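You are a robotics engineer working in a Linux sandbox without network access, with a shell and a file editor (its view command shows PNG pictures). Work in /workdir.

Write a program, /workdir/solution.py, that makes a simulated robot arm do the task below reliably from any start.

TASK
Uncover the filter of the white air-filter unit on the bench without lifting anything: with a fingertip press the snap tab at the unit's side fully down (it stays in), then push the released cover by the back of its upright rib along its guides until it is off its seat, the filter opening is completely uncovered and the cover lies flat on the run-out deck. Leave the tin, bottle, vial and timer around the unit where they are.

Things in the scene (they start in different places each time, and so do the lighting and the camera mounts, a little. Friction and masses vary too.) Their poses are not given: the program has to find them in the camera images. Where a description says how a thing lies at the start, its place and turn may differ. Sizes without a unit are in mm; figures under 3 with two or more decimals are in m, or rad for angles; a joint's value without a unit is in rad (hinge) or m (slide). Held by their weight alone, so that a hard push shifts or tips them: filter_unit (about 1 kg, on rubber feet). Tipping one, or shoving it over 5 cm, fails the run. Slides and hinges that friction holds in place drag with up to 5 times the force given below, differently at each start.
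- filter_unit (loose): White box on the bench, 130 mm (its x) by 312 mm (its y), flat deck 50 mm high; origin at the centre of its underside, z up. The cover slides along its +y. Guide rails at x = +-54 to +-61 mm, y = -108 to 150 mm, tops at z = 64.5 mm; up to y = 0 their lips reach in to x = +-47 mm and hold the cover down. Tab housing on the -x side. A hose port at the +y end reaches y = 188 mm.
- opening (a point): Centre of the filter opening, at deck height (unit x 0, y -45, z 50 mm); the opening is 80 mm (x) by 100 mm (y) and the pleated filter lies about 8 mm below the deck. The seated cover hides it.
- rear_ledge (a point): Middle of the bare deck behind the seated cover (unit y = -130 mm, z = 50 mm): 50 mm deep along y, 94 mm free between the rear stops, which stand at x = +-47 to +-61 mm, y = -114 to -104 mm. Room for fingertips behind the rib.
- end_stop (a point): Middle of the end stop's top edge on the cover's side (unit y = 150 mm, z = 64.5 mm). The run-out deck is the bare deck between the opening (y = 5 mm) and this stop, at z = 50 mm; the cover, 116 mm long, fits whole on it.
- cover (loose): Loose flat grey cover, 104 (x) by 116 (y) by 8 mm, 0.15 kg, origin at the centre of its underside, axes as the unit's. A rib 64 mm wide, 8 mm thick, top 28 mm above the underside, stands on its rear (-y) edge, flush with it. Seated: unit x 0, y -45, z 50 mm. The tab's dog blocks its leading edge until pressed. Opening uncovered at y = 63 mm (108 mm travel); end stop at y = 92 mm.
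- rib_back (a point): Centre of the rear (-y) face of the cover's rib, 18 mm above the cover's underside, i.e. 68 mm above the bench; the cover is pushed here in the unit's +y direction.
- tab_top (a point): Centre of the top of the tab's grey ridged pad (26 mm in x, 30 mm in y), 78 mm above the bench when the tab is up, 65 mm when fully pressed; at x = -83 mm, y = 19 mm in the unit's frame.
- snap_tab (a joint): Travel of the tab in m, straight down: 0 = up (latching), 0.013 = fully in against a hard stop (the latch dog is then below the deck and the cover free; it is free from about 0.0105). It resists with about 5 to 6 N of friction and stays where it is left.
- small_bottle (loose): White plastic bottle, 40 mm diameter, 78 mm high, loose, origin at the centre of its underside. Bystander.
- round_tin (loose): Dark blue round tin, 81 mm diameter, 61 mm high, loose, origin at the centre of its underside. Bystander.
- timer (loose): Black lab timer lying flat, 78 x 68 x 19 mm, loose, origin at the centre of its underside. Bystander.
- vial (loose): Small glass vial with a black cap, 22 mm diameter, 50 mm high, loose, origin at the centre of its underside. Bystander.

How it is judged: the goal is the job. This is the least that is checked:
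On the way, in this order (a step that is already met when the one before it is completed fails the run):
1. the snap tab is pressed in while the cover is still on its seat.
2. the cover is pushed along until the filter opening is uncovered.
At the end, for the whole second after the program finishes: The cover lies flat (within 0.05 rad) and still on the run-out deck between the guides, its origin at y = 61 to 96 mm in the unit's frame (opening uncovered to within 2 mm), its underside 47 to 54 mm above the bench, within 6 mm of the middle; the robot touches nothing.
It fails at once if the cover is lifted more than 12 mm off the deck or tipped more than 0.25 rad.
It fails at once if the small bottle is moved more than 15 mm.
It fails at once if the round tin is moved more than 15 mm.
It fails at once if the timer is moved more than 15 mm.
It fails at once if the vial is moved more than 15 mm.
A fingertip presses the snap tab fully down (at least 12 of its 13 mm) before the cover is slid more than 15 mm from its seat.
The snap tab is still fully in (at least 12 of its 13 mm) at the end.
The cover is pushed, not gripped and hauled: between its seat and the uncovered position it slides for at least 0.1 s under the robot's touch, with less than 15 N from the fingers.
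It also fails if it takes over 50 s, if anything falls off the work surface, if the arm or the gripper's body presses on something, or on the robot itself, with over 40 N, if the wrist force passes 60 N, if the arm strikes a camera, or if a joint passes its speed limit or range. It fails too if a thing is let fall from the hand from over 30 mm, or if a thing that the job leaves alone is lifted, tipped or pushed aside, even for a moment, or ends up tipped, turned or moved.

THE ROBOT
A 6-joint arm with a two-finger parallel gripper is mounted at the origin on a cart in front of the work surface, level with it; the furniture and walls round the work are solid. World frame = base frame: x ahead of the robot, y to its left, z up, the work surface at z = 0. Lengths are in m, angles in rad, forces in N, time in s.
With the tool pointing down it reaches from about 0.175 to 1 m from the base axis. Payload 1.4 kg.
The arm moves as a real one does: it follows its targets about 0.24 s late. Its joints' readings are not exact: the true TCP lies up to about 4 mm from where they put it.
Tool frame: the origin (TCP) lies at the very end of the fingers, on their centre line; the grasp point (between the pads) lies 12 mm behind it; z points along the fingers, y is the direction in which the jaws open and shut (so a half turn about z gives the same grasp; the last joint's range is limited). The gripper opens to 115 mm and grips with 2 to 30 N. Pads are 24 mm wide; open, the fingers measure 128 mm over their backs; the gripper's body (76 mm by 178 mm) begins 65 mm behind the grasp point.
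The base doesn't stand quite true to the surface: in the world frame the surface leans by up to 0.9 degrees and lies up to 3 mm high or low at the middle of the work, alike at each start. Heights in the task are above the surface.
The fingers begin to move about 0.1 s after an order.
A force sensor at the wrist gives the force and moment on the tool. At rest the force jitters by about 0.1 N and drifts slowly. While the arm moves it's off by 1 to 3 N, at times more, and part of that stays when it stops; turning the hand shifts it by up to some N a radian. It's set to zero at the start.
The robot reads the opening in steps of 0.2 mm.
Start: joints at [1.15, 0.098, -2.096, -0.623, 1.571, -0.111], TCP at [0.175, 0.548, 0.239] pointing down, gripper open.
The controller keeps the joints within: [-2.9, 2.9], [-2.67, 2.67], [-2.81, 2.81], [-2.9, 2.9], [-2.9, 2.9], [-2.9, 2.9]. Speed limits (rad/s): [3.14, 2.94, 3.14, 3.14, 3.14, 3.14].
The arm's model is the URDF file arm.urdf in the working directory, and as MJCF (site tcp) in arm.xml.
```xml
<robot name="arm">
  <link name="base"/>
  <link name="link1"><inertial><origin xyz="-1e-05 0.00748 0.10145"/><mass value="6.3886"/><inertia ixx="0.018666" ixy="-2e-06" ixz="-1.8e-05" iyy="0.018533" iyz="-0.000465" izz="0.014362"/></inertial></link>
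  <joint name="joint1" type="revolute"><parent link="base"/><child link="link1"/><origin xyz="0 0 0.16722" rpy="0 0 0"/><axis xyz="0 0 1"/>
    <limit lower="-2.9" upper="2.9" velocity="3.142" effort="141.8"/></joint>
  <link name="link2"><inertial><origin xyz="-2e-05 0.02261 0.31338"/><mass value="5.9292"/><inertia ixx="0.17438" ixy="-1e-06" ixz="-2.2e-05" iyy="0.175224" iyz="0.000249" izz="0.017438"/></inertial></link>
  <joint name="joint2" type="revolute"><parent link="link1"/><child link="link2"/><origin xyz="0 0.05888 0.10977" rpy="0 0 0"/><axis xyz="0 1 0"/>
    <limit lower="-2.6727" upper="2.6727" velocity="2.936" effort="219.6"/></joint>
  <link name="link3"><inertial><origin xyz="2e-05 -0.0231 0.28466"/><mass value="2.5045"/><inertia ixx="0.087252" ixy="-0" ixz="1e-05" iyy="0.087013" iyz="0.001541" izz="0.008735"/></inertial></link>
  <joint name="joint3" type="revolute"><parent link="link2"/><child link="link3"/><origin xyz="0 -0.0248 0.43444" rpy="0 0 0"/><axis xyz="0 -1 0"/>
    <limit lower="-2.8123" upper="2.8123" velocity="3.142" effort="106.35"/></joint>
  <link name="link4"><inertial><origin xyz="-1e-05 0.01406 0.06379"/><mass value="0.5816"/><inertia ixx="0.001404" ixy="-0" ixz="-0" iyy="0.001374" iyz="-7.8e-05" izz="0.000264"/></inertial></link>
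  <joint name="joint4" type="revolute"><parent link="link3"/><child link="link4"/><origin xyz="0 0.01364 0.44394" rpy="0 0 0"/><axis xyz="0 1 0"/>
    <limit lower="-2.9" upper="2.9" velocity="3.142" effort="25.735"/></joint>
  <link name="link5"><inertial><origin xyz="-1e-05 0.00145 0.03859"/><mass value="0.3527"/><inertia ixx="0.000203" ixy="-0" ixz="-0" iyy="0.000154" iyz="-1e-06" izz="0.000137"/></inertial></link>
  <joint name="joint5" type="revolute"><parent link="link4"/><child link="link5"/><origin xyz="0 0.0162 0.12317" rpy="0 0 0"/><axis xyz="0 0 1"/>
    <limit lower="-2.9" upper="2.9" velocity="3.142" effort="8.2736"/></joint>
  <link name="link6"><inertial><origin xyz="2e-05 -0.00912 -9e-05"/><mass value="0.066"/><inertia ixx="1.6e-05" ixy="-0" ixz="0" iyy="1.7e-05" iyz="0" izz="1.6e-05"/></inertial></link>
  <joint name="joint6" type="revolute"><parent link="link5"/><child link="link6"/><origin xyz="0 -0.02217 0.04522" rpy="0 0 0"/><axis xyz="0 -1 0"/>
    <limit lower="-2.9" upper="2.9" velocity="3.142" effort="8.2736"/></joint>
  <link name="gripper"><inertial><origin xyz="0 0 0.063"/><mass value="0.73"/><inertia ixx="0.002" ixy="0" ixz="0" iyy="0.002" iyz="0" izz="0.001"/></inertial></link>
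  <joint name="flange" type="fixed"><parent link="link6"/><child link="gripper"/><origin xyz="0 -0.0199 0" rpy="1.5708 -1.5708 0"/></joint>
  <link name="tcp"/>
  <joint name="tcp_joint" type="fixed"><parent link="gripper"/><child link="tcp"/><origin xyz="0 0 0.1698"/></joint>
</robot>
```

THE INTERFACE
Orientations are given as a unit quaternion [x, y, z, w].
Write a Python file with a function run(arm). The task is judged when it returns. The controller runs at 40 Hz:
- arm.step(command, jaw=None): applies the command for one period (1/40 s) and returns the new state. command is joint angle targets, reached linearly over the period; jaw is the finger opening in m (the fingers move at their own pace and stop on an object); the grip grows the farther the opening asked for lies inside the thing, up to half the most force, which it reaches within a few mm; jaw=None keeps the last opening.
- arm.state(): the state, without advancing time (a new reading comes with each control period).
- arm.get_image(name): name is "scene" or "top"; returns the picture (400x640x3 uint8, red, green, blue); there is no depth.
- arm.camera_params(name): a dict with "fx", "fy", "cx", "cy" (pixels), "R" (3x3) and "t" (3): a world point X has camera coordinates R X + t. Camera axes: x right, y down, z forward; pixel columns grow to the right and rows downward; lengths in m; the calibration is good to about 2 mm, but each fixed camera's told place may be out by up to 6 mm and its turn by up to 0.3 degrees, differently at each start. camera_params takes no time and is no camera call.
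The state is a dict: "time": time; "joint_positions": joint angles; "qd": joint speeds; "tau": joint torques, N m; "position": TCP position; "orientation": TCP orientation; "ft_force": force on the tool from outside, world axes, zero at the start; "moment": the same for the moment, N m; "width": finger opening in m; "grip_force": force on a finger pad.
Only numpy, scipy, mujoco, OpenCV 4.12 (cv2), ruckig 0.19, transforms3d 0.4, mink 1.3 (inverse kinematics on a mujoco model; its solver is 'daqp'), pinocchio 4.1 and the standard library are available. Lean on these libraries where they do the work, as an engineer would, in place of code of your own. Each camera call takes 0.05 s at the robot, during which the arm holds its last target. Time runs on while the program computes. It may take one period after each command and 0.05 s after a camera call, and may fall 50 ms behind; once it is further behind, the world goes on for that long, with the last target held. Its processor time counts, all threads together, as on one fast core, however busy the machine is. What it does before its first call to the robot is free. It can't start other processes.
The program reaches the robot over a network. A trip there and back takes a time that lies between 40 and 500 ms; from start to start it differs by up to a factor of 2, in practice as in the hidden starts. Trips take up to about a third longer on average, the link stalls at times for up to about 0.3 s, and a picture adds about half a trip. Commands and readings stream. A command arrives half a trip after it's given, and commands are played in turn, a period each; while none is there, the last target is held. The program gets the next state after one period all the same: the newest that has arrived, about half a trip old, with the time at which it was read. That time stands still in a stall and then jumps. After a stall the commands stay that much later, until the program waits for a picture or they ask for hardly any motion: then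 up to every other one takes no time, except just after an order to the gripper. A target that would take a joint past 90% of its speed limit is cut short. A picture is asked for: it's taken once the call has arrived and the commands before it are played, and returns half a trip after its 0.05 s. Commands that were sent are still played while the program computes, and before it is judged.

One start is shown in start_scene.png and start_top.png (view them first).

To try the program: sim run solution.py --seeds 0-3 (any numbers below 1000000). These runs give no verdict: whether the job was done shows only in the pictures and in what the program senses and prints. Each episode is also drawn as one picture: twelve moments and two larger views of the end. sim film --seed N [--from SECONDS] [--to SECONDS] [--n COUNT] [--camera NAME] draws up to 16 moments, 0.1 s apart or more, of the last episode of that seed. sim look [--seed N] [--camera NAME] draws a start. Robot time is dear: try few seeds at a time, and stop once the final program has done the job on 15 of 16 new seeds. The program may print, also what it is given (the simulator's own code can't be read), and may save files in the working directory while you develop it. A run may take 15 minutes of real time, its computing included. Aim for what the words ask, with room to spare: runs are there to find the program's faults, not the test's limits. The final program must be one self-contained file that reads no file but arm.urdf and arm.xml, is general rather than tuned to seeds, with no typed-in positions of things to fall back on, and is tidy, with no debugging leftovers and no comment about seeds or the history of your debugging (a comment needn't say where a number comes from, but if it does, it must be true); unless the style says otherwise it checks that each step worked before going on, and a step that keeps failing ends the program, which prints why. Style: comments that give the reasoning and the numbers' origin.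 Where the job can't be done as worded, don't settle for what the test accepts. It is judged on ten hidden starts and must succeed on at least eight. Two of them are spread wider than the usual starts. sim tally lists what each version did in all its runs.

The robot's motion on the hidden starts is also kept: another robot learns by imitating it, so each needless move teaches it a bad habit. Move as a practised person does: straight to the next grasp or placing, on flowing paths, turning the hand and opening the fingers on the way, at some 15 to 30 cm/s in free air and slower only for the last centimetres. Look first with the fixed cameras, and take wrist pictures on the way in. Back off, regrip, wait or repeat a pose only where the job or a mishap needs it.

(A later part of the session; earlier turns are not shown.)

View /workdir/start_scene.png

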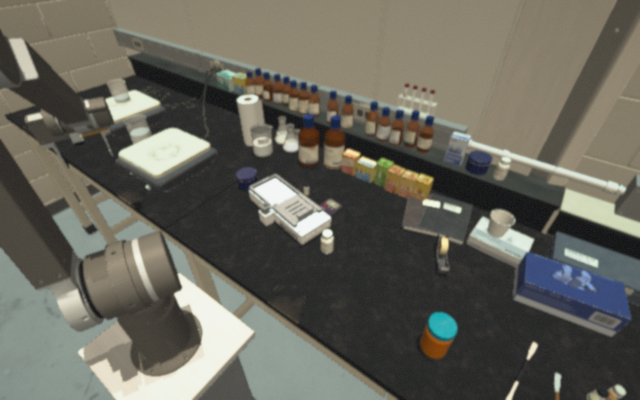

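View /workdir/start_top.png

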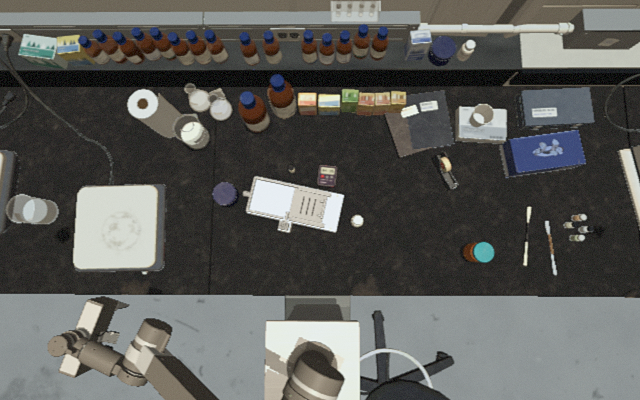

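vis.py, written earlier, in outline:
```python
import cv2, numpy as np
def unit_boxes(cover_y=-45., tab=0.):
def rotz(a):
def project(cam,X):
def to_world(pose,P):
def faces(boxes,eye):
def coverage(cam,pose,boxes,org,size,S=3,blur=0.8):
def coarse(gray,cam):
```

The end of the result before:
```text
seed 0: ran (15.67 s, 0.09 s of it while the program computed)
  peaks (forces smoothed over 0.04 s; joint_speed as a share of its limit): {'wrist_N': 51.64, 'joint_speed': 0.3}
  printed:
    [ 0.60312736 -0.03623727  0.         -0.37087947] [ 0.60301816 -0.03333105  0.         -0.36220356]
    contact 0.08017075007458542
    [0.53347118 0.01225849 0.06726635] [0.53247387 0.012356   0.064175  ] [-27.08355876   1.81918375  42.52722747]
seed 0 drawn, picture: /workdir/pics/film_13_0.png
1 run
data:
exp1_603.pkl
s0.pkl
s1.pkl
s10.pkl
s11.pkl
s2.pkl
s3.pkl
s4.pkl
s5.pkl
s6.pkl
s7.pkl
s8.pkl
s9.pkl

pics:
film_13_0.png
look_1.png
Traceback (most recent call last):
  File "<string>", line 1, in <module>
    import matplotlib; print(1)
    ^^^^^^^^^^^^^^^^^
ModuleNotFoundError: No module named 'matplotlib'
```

View /workdir/pics/film_13_0.png

```bash
cd /workdir; python -c "
import pickle,numpy as np,cv2
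np.set_printoptions(precision=2,suppress=True,linewidth=200)
log,imgs,pose,C,a,b=pickle.load(open('data/exp1_603.pkl','rb'))
from vis import *
R=rotz(pose[3]);o=pose[:3]*[1,1,0]
for i,(p,s) in enumerate(log):
  if i%(2 if 140<i<300 else 6)==0:print(i,round(s['time'],3),(p-o)@R*1e3,(s['position']-o)@R*1e3,s['ft_force']@R,s['moment']@R,round(s['width'],4),round(s['grip_force'],1))
cv2.imwrite('z.png',np.vstack([np.hstack([cv2.resize(d[n][60:280,200:440,::-1],None,fx=3.5,fy=3.5,interpolation=cv2.INTER_CUBIC) for n in d]) for d in imgs]))
"
```

View /workdir/z.png

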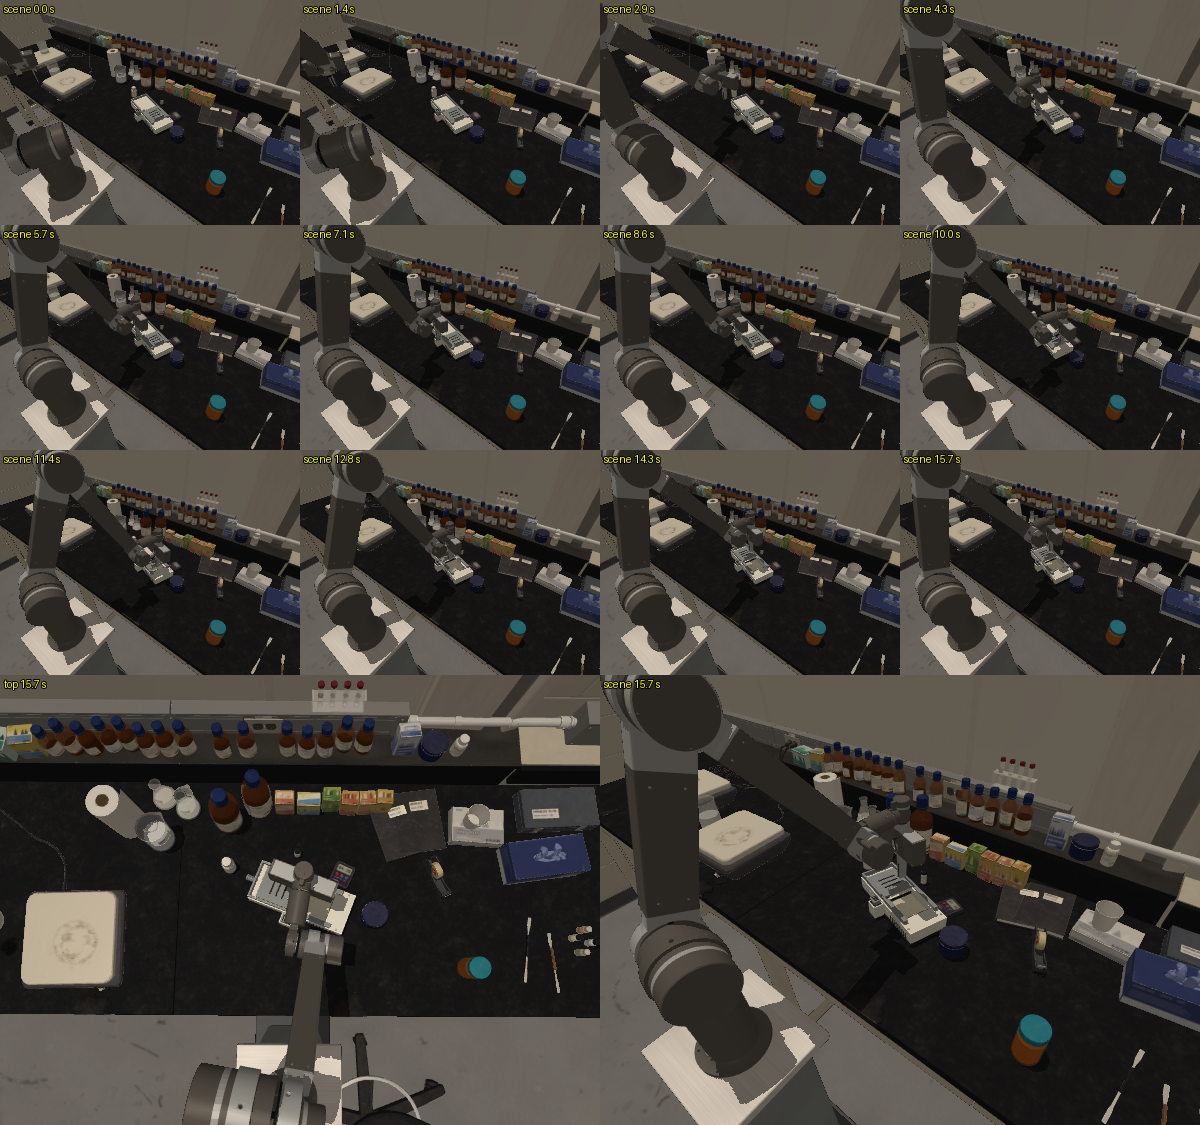

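```text
0 0.483 [-608.8   389.26  237.68] [-608.8   389.26  237.68] [ 0.04 -0.08 -0.12] [ 0.01  0.   -0.  ] 0.1151 0.0
6 0.625 [-607.59  388.41  237.64] [-608.8   389.26  237.68] [-0.08 -0.03 -0.04] [-0.   -0.    0.01] 0.1151 0.0
12 0.792 [-601.54  384.15  237.43] [-608.77  389.15  237.79] [-0.25  0.24 -0.13] [ 0.01  0.01 -0.  ] 0.0979 0.0
18 0.933 [-587.79  374.47  236.92] [-607.46  387.98  237.56] [-0.19 -0.   -0.47] [ 0.01  0.01 -0.  ] 0.0756 0.0
24 1.075 [-564.78  358.26  235.97] [-602.92  385.07  237.38] [-0.67  0.57  0.03] [ 0.    0.03 -0.  ] 0.0531 0.0
30 1.217 [-532.21  335.33  234.39] [-592.48  377.89  236.93] [ 0.14  0.83 -0.67] [ 0.02  0.01 -0.  ] 0.0306 0.0
36 1.383 [-490.97  306.28  231.94] [-570.5   362.78  236.22] [-0.43  1.66 -0.05] [ 0.03  0.03 -0.01] 0.0048 0.0
42 1.525 [-442.91  272.44  228.38] [-543.05  344.    235.18] [-1.21  0.73  0.28] [0.01 0.02 0.01] 0.0005 0.0
48 1.683 [-390.58  235.59  223.43] [-503.19  316.68  233.18] [-0.61  0.   -0.33] [0.01 0.02 0.  ] 0.0005 0.0
54 1.833 [-336.85  197.76  216.89] [-457.95  285.6   230.25] [-0.41  0.59 -0.  ] [ 0.01  0.03 -0.  ] 0.0005 0.0
60 1.983 [-284.61  160.97  208.65] [-407.8   251.02  226.01] [ 0.03 -0.29  0.08] [ 0.   -0.01 -0.  ] 0.0005 0.0
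66 2.133 [-236.4   127.02  198.72] [-355.5   214.71  220.2 ] [-0.53  0.11  0.75] [ 0.01 -0.01  0.  ] 0.0005 0.0
72 2.283 [-194.2    97.3   187.27] [-303.74  178.5   213.45] [0.77 1.68 0.6 ] [ 0.01 -0.02 -0.01] 0.0005 0.0
78 2.433 [-159.24   72.69  174.64] [-255.49  143.61  203.99] [ 0.72  0.45 -1.23] [-0.01 -0.02 -0.  ] 0.0005 0.0
84 2.592 [-131.97   53.48  161.3 ] [-209.96  110.47  192.22] [-0.38 -0.81  0.1 ] [-0.03 -0.03 -0.  ] 0.0005 0.0
90 2.733 [-112.08   39.48  147.86] [-175.01   85.16  180.86] [ 1.12  0.87 -1.55] [-0.03 -0.05 -0.  ] 0.0005 0.0
96 2.883 [-98.67  30.04 134.97] [-145.11   63.21  167.84] [ 1.19 -1.15  0.19] [-0.02 -0.05 -0.01] 0.0005 0.0
102 3.025 [-90.47  24.26 123.26] [-123.48   47.27  155.21] [ 0.99 -1.41  1.33] [-0.03 -0.05 -0.  ] 0.0005 0.0
108 3.183 [-86.01  21.12 113.31] [-106.31   34.58  141.39] [ 0.72 -0.86 -0.44] [-0.03 -0.04 -0.  ] 0.0005 0.0
114 3.333 [-83.96  19.68 105.5 ] [-95.78  26.78 129.26] [ 1.13 -0.65 -0.54] [-0.03 -0.04  0.  ] 0.0005 0.0
120 3.483 [-83.21  19.15 100.  ] [-89.52  22.13 118.65] [ 0.35  0.24 -0.29] [-0.03 -0.04 -0.01] 0.0005 0.0
126 3.617 [-83.03  19.02  96.73] [-86.46  19.84 110.88] [ 0.48 -0.82 -0.89] [-0.03 -0.05 -0.  ] 0.0005 0.0
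132 3.783 [-83.    19.    95.29] [-84.48  18.75 103.58] [ 0.75 -0.71  0.35] [-0.02 -0.04 -0.01] 0.0005 0.0
138 3.933 [-83.  19.  95.] [-83.51  18.87  99.12] [ 0.07 -0.26 -0.44] [-0.02 -0.03 -0.  ] 0.0005 0.0
142 4.033 [-83.  19.  95.] [-83.29  18.93  97.23] [ 0.2  -0.21  0.2 ] [-0.02 -0.03 -0.  ] 0.0005 0.0
144 4.075 [-83.  19.  95.] [-83.24  18.94  96.71] [ 0.61 -0.33  0.19] [-0.02 -0.03 -0.  ] 0.0005 0.0
146 4.142 [-83.  19.  95.] [-83.16  18.96  96.13] [ 0.7  -0.67 -0.16] [-0.03 -0.04 -0.01] 0.0005 0.0
148 4.175 [-83.  19.  95.] [-83.11  18.98  95.94] [ 0.6  -0.41  0.02] [-0.01 -0.04 -0.01] 0.0005 0.0
150 4.233 [-83.   19.   94.7] [-83.05  18.99  95.71] [ 0.75 -0.39  0.03] [-0.02 -0.04 -0.  ] 0.0005 0.0
152 4.275 [-83.   19.   94.1] [-83.01  19.01  95.6 ] [ 0.8  -0.28  0.1 ] [-0.03 -0.04 -0.03] 0.0005 0.0
154 4.333 [-83.   19.   93.5] [-82.97  19.02  95.49] [ 0.6  -0.33 -0.13] [-0.02 -0.04 -0.01] 0.0005 0.0
156 4.383 [-83.   19.   92.9] [-82.95  19.02  95.41] [ 0.51 -0.41 -0.21] [-0.03 -0.04 -0.01] 0.0005 0.0
158 4.425 [-83.   19.   92.3] [-82.92  19.03  95.32] [ 0.52 -0.37 -0.18] [-0.04 -0.03 -0.01] 0.0005 0.0
160 4.483 [-83.   19.   91.7] [-82.86  19.05  95.1 ] [ 0.56 -0.28 -0.13] [-0.03 -0.04 -0.01] 0.0005 0.0
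162 4.542 [-83.   19.   91.1] [-82.82  19.06  94.71] [ 0.66 -0.26 -0.05] [-0.04 -0.03  0.  ] 0.0005 0.0
164 4.575 [-83.   19.   90.5] [-82.8   19.06  94.41] [ 0.63 -0.36 -0.15] [-0.03 -0.05 -0.  ] 0.0005 0.0
166 4.633 [-83.   19.   89.9] [-82.78  19.07  93.81] [ 0.59 -0.32 -0.02] [-0.03 -0.04 -0.  ] 0.0005 0.0
168 4.683 [-83.   19.   89.3] [-82.76  19.08  93.24] [ 0.43 -0.86  0.17] [-0.03 -0.03 -0.  ] 0.0005 0.0
170 4.733 [-83.   19.   88.7] [-82.72  19.08  92.67] [ 0.72 -0.51  0.17] [-0.03 -0.04 -0.01] 0.0005 0.0
172 4.792 [-83.   19.   88.1] [-82.67  19.1   92.  ] [ 0.47 -0.6  -0.14] [-0.03 -0.03 -0.01] 0.0005 0.0
174 4.833 [-83.   19.   87.5] [-82.63  19.11  91.54] [ 0.57 -0.5  -0.13] [-0.03 -0.04 -0.01] 0.0005 0.0
176 4.875 [-83.   19.   86.9] [-82.58  19.12  91.09] [ 0.6  -0.67 -0.1 ] [-0.03 -0.03 -0.  ] 0.0005 0.0
178 4.933 [-83.   19.   86.3] [-82.52  19.14  90.45] [ 0.66 -0.08 -0.02] [-0.03 -0.04 -0.01] 0.0005 0.0
180 4.983 [-83.   19.   85.7] [-82.54  19.14  89.86] [ 0.73 -0.4  -0.03] [-0.03 -0.04 -0.01] 0.0005 0.0
182 5.042 [-83.   19.   85.1] [-82.65  19.11  89.1 ] [ 0.58 -0.68 -0.1 ] [-0.03 -0.04 -0.01] 0.0005 0.0
184 5.067 [-83.   19.   84.5] [-82.7   19.09  88.77] [ 0.75 -0.63 -0.3 ] [-0.02 -0.04 -0.01] 0.0005 0.0
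186 5.133 [-83.   19.   83.9] [-82.83  19.05  87.89] [ 0.3  -0.76 -0.3 ] [-0.03 -0.04 -0.  ] 0.0005 0.0
188 5.183 [-83.   19.   83.3] [-82.89  19.04  87.25] [ 0.58 -0.95 -0.05] [-0.04 -0.03 -0.01] 0.0005 0.0
190 5.233 [-83.   19.   82.7] [-82.92  19.03  86.64] [ 0.72 -0.76  0.2 ] [-0.03 -0.03 -0.02] 0.0005 0.0
192 5.283 [-83.   19.   82.1] [-82.93  19.03  86.04] [ 0.8  -0.64 -0.  ] [-0.03 -0.04 -0.01] 0.0005 0.0
194 5.325 [-83.   19.   81.5] [-82.94  19.03  85.54] [ 0.59 -0.42 -0.31] [-0.03 -0.03 -0.02] 0.0005 0.0
196 5.392 [-83.   19.   80.9] [-82.95  19.02  84.73] [ 0.46 -0.24 -0.07] [-0.02 -0.06 -0.01] 0.0005 0.0
198 5.425 [-83.   19.   80.3] [-82.95  19.02  84.33] [ 0.52 -0.49 -0.04] [-0.03 -0.04 -0.01] 0.0005 0.0
200 5.483 [-83.   19.   79.7] [-82.97  19.02  83.64] [ 0.63 -0.63  0.06] [-0.03 -0.04 -0.01] 0.0005 0.0
202 5.533 [-83.   19.   79.1] [-82.98  19.01  83.05] [ 0.81 -0.57  0.06] [-0.03 -0.04 -0.01] 0.0005 0.0
204 5.583 [-83.   19.   78.5] [-82.98  19.01  82.47] [ 0.55 -0.52  0.12] [-0.03 -0.03 -0.01] 0.0005 0.0
206 5.633 [-83.   19.   77.9] [-82.98  19.01  81.89] [ 0.3  -0.42  0.01] [-0.02 -0.03 -0.01] 0.0005 0.0
208 5.683 [-83.   19.   77.3] [-82.98  19.01  81.3 ] [ 0.77 -0.36  0.25] [-0.05 -0.04 -0.01] 0.0005 0.0
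210 5.733 [-83.   19.   76.7] [-82.98  19.01  80.71] [ 1.04 -0.56  0.41] [-0.03 -0.04 -0.01] 0.0005 0.0
212 5.783 [-83.   19.   76.1] [-82.92  19.03  80.17] [-0.33 -0.94  3.83] [-0.08  0.13  0.  ] 0.0005 2.0
214 5.825 [-83.   19.   75.5] [-82.78  19.07  79.87] [-3.89 -1.83  6.77] [-0.27  0.79 -0.01] 0.0005 3.4
216 5.883 [-83.   19.   74.9] [-82.79  19.06  79.32] [-3.29 -1.73  7.02] [-0.24  0.7  -0.01] 0.0005 3.4
218 5.933 [-83.   19.   74.3] [-82.78  19.07  78.82] [-3.48 -1.56  6.99] [-0.28  0.76 -0.01] 0.0005 3.4
220 5.983 [-83.   19.   73.7] [-82.77  19.07  78.26] [-3.59 -1.66  7.12] [-0.28  0.74 -0.01] 0.0005 3.4
222 6.025 [-83.   19.   73.1] [-82.77  19.07  77.77] [-3.76 -1.58  7.09] [-0.28  0.75  0.  ] 0.0005 3.4
224 6.083 [-83.   19.   72.5] [-82.76  19.07  77.07] [-3.78 -1.44  6.68] [-0.28  0.75 -0.01] 0.0005 3.4
226 6.142 [-83.   19.   71.9] [-82.75  19.07  76.37] [-3.84 -1.73  6.86] [-0.29  0.73 -0.01] 0.0005 3.4
228 6.183 [-83.   19.   71.3] [-82.75  19.07  75.87] [-3.64 -1.77  7.05] [-0.29  0.72 -0.01] 0.0005 3.4
230 6.225 [-83.   19.   70.7] [-82.74  19.07  75.37] [-3.54 -2.19  6.83] [-0.3   0.71 -0.02] 0.0005 3.4
232 6.283 [-83.   19.   70.1] [-82.73  19.08  74.67] [-3.8  -1.97  6.77] [-0.3   0.71 -0.  ] 0.0005 3.4
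234 6.333 [-83.   19.   69.5] [-82.73  19.08  74.07] [-3.62 -1.94  7.05] [-0.3   0.71 -0.02] 0.0005 3.4
236 6.383 [-83.   19.   68.9] [-82.72  19.08  73.48] [-3.43 -1.86  6.95] [-0.31  0.72 -0.01] 0.0005 3.4
238 6.442 [-83.   19.   68.3] [-82.71  19.08  72.78] [-3.61 -1.88  6.82] [-0.31  0.71 -0.01] 0.0005 3.4
240 6.492 [-83.    19.    67.93] [-82.71  19.08  72.19] [-3.67 -1.95  6.82] [-0.32  0.7  -0.02] 0.0005 3.4
242 6.533 [-83.    19.    67.78] [-82.7   19.08  71.69] [-3.59 -2.28  7.08] [-0.32  0.7  -0.01] 0.0005 3.4
244 6.583 [-83.    19.    67.63] [-82.7   19.08  71.09] [-3.56 -2.02  6.98] [-0.3   0.7  -0.02] 0.0005 3.4
246 6.625 [-83.    19.    67.48] [-82.69  19.08  70.6 ] [-3.66 -1.96  7.08] [-0.31  0.69 -0.01] 0.0005 3.4
248 6.683 [-83.    19.    67.33] [-82.69  19.08  69.93] [-3.02 -1.7   7.03] [-0.3   0.67 -0.01] 0.0005 3.4
250 6.733 [-83.    19.    67.18] [-82.69  19.08  69.44] [-3.15 -1.83  6.91] [-0.3   0.63 -0.01] 0.0005 3.4
252 6.775 [-83.    19.    67.03] [-82.69  19.08  69.1 ] [-3.23 -1.88  6.75] [-0.31  0.63 -0.01] 0.0005 3.4
254 6.833 [-83.    19.    66.88] [-82.68  19.08  68.72] [-3.28 -1.8   6.79] [-0.29  0.63 -0.01] 0.0005 3.4
256 6.883 [-83.    19.    66.73] [-82.68  19.08  68.47] [-3.28 -1.67  6.84] [-0.29  0.64 -0.01] 0.0005 3.4
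258 6.933 [-83.    19.    66.58] [-82.68  19.08  68.26] [-3.36 -1.69  6.9 ] [-0.3   0.65 -0.02] 0.0005 3.3
260 6.975 [-83.    19.    66.43] [-82.67  19.08  68.1 ] [-3.43 -1.77  6.82] [-0.31  0.66 -0.02] 0.0005 3.3
262 7.025 [-83.    19.    66.28] [-82.67  19.08  67.92] [-3.33 -1.89  6.62] [-0.31  0.66 -0.01] 0.0005 3.3
264 7.083 [-83.    19.    66.13] [-82.61  19.09  67.79] [-4.9  -2.23  9.47] [-0.39  0.95 -0.01] 0.0005 4.8
266 7.133 [-83.    19.    65.98] [-82.56  19.11  67.75] [-6.89 -2.74 11.99] [-0.48  1.28 -0.01] 0.0005 5.9
268 7.183 [-83.    19.    65.83] [-82.54  19.11  67.72] [-7.87 -2.95 13.59] [-0.53  1.46 -0.01] 0.0005 6.7
270 7.233 [-83.    19.    65.68] [-82.51  19.12  67.7 ] [-8.68 -3.11 14.98] [-0.58  1.65 -0.  ] 0.0005 7.5
272 7.283 [-83.    19.    65.53] [-82.48  19.13  67.67] [-9.68 -3.47 16.71] [-0.64  1.87  0.  ] 0.0005 8.3
274 7.325 [-83.    19.    65.38] [-82.46  19.14  67.64] [-10.63  -3.79  18.28] [-0.7   2.07 -0.  ] 0.0005 9.1
276 7.375 [-83.    19.    65.23] [-82.42  19.15  67.61] [-11.75  -4.15  20.08] [-0.78  2.3  -0.01] 0.0005 10.0
278 7.425 [-83.    19.    65.08] [-82.39  19.16  67.59] [-13.11  -4.56  21.82] [-0.83  2.52 -0.01] 0.0005 10.9
280 7.483 [-83.    19.    64.93] [-82.36  19.17  67.55] [-14.23  -4.87  23.93] [-0.91  2.79 -0.01] 0.0005 12.0
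282 7.533 [-83.    19.    64.78] [-82.32  19.18  67.53] [-15.42  -5.18  25.74] [-0.97  3.02 -0.01] 0.0005 12.9
284 7.583 [-83.    19.    64.63] [-82.29  19.19  67.5 ] [-16.42  -5.48  27.53] [-1.03  3.24 -0.01] 0.0005 13.8
286 7.633 [-83.    19.    64.48] [-82.26  19.2   67.47] [-17.64  -5.84  29.35] [-1.1   3.46 -0.01] 0.0005 14.7
288 7.683 [-83.    19.    64.33] [-82.23  19.21  67.44] [-18.86  -6.18  31.17] [-1.16  3.68 -0.01] 0.0005 15.5
290 7.733 [-83.    19.    64.18] [-82.2   19.22  67.41] [-19.93  -6.31  32.94] [-1.22  3.91 -0.01] 0.0005 16.4
292 7.783 [-83.    19.    64.18] [-82.17  19.23  67.39] [-21.    -6.6   34.53] [-1.27  4.15 -0.01] 0.0005 17.3
294 7.825 [-83.    19.    64.18] [-82.14  19.23  67.37] [-22.01  -6.95  36.12] [-1.33  4.34 -0.01] 0.0005 18.1
296 7.883 [-83.    19.    64.18] [-82.11  19.24  67.33] [-23.28  -7.44  38.41] [-1.4   4.59 -0.  ] 0.0005 19.1
298 7.942 [-83.    19.    64.18] [-82.08  19.26  67.3 ] [-24.55  -7.63  40.26] [-1.47  4.83 -0.01] 0.0005 20.0
300 7.967 [-83.    19.    64.18] [-82.06  19.26  67.29] [-24.95  -7.86  40.84] [-1.49  4.9  -0.01] 0.0005 20.4
306 8.133 [-83.    19.    64.18] [-82.03  19.27  67.27] [-26.06  -8.1   42.56] [-1.54  5.15 -0.02] 0.0005 21.3
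312 8.275 [-82.99  18.98  65.45] [-82.02  19.27  67.26] [-26.42  -8.14  43.11] [-1.57  5.21 -0.02] 0.0005 21.5
318 8.433 [-82.73  18.52  71.24] [-82.02  19.27  67.26] [-26.48  -8.26  43.2 ] [-1.56  5.21 -0.01] 0.0005 21.5
324 8.575 [-81.07  15.54  82.58] [-82.44  19.14  67.5 ] [-11.68  -4.1   21.88] [-0.75  2.32 -0.02] 0.0005 11.0
330 8.742 [-75.9    6.25  97.68] [-83.93  17.75  70.1 ] [ 0.93 -0.12 -0.32] [-0.03 -0.04  0.  ] 0.0005 0.0
336 8.875 [-65.48 -12.45 112.54] [-81.79  14.73  79.81] [ 0.21 -0.31 -1.05] [-0.   -0.03 -0.  ] 0.0005 0.0
342 9.042 [-50.16 -39.95 122.43] [-74.58   4.64  96.99] [ 0.21 -0.55  0.54] [-0.   -0.02 -0.01] 0.0005 0.0
348 9.183 [-32.84 -71.05 123.76] [-64.62 -12.14 110.32] [ 0.67 -0.47  0.26] [-0.01 -0.01 -0.01] 0.0005 0.0
354 9.342 [-17.52 -98.55 115.72] [-49.3  -38.78 120.32] [0.99 0.21 0.11] [-0.   -0.03 -0.01] 0.0005 0.0
360 9.45 [  -7.1  -117.25  100.84] [-37.36 -59.4  123.42] [ 0.74 -0.27  1.14] [-0.03 -0.03 -0.  ] 0.0005 0.0
366 9.633 [  -1.93 -126.54   84.12] [-19.57 -91.87 117.49] [ 1.93 -0.89  0.6 ] [-0.06 -0.04 -0.01] 0.0005 0.0
372 9.783 [  -0.27 -129.52   70.77] [ -10.53 -109.7   105.13] [ 0.64 -0.58  0.18] [-0.05 -0.04 -0.  ] 0.0005 0.0
378 9.933 [  -0.01 -129.98   63.74] [  -4.93 -120.83   89.6 ] [-0.03 -0.47 -0.4 ] [-0.04 -0.04 -0.  ] 0.0005 0.0
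384 10.083 [  -0.   -130.     62.18] [  -2.3  -126.38   75.7 ] [ 0.71  0.01 -0.12] [-0.03 -0.04 -0.  ] 0.0005 0.0
390 10.225 [  -0.   -129.76   62.17] [  -1.18 -128.46   67.58] [ 0.01 -0.5  -0.09] [-0.04 -0.03 -0.01] 0.0005 0.0
396 10.383 [  -0.   -127.75   62.17] [  -0.33 -129.29   64.2 ] [ 0.49 -0.54  0.  ] [-0.03 -0.03  0.  ] 0.0005 0.0
402 10.533 [   0.   -122.61   62.17] [   0.16 -129.35   63.46] [ 0.6  -0.33  0.11] [-0.03 -0.04 -0.  ] 0.0005 0.0
408 10.692 [   0.   -113.78   62.17] [   0.24 -127.63   62.88] [ 1.01 -0.54  0.46] [-0.03 -0.04 -0.01] 0.0005 0.0
414 10.833 [   0.   -101.4    62.17] [   0.19 -122.94   62.54] [ 0.5  -0.97 -0.08] [-0.03 -0.04 -0.  ] 0.0005 0.0
420 10.983 [ -0.   -86.11  62.17] [   0.36 -114.62   62.53] [ 0.95 -0.83 -0.13] [-0.04 -0.03 -0.01] 0.0005 0.0
426 11.133 [  0.   -68.92  62.17] [   0.37 -103.2    62.45] [ 0.42 -2.    0.71] [-0.19 -0.03 -0.  ] 0.0005 0.4
432 11.292 [  0.   -51.08  62.17] [  0.41 -87.8   62.43] [ 0.24 -2.12  1.01] [-0.19 -0.03 -0.01] 0.0005 0.5
438 11.433 [ -0.   -33.89  62.17] [  0.42 -72.18  62.4 ] [ 0.99 -1.98  0.27] [-0.2  -0.04 -0.01] 0.0005 0.5
444 11.583 [  0.   -18.6   62.17] [  0.31 -54.87  62.25] [ 0.3  -1.4   0.98] [-0.19 -0.04 -0.01] 0.0005 0.5
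450 11.742 [-0.   -6.22 62.17] [  0.26 -37.08  62.19] [ 1.42 -2.54  1.39] [-0.2  -0.03 -0.  ] 0.0005 0.5
456 11.883 [ 0.    2.61 62.17] [  0.23 -22.71  62.18] [ 0.68 -2.11  0.91] [-0.19 -0.04  0.  ] 0.0005 0.5
462 12.033 [ 0.    7.75 62.17] [  0.16 -10.04  62.15] [ 0.65 -1.96  0.77] [-0.19 -0.02 -0.01] 0.0005 0.5
468 12.175 [-0.    9.76 62.17] [ 0.11 -1.07 62.15] [ 0.71 -1.39  0.77] [-0.17 -0.02 -0.  ] 0.0005 0.5
474 12.333 [ 0.   10.   62.17] [ 0.05  5.29 62.15] [ 0.48 -1.02  1.61] [-0.17 -0.02  0.  ] 0.0005 0.5
480 12.483 [ 0.   10.   62.17] [ 0.01  8.21 62.15] [ 0.59 -1.19  1.34] [-0.18 -0.04  0.  ] 0.0005 0.5
486 12.983 [ 0.    9.86 62.25] [-0.01  9.87 62.15] [ 0.76 -1.36  1.19] [-0.18 -0.04  0.  ] 0.0005 0.5
492 13.142 [-0.    7.41 64.72] [-0.02  9.94 62.16] [ 0.93 -1.27  1.14] [-0.18 -0.05 -0.  ] 0.0005 0.5
498 13.292 [-0.    3.12 78.28] [-0.25  9.93 62.01] [ 1.08 -0.76 -0.11] [-0.07 -0.08 -0.02] 0.0005 0.1
504 13.442 [  0.     0.51 105.9 ] [-0.71  7.86 65.08] [-0.06  0.02 -0.14] [-0.01 -0.02 -0.  ] 0.0005 0.0
510 13.592 [  0.     0.01 128.35] [-0.86  4.09 78.71] [ 0.83 -0.47 -1.22] [-0.04 -0.04 -0.  ] 0.0005 0.0
516 13.725 [  0.     0.   132.17] [-0.45  1.79 99.88] [-0.23 -0.39 -0.3 ] [-0.03 -0.04 -0.01] 0.0005 0.0
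522 13.883 [  0.     0.   132.17] [  0.85   0.9  122.55] [ 0.16 -0.99  0.31] [-0.02 -0.03  0.  ] 0.0005 0.0
```

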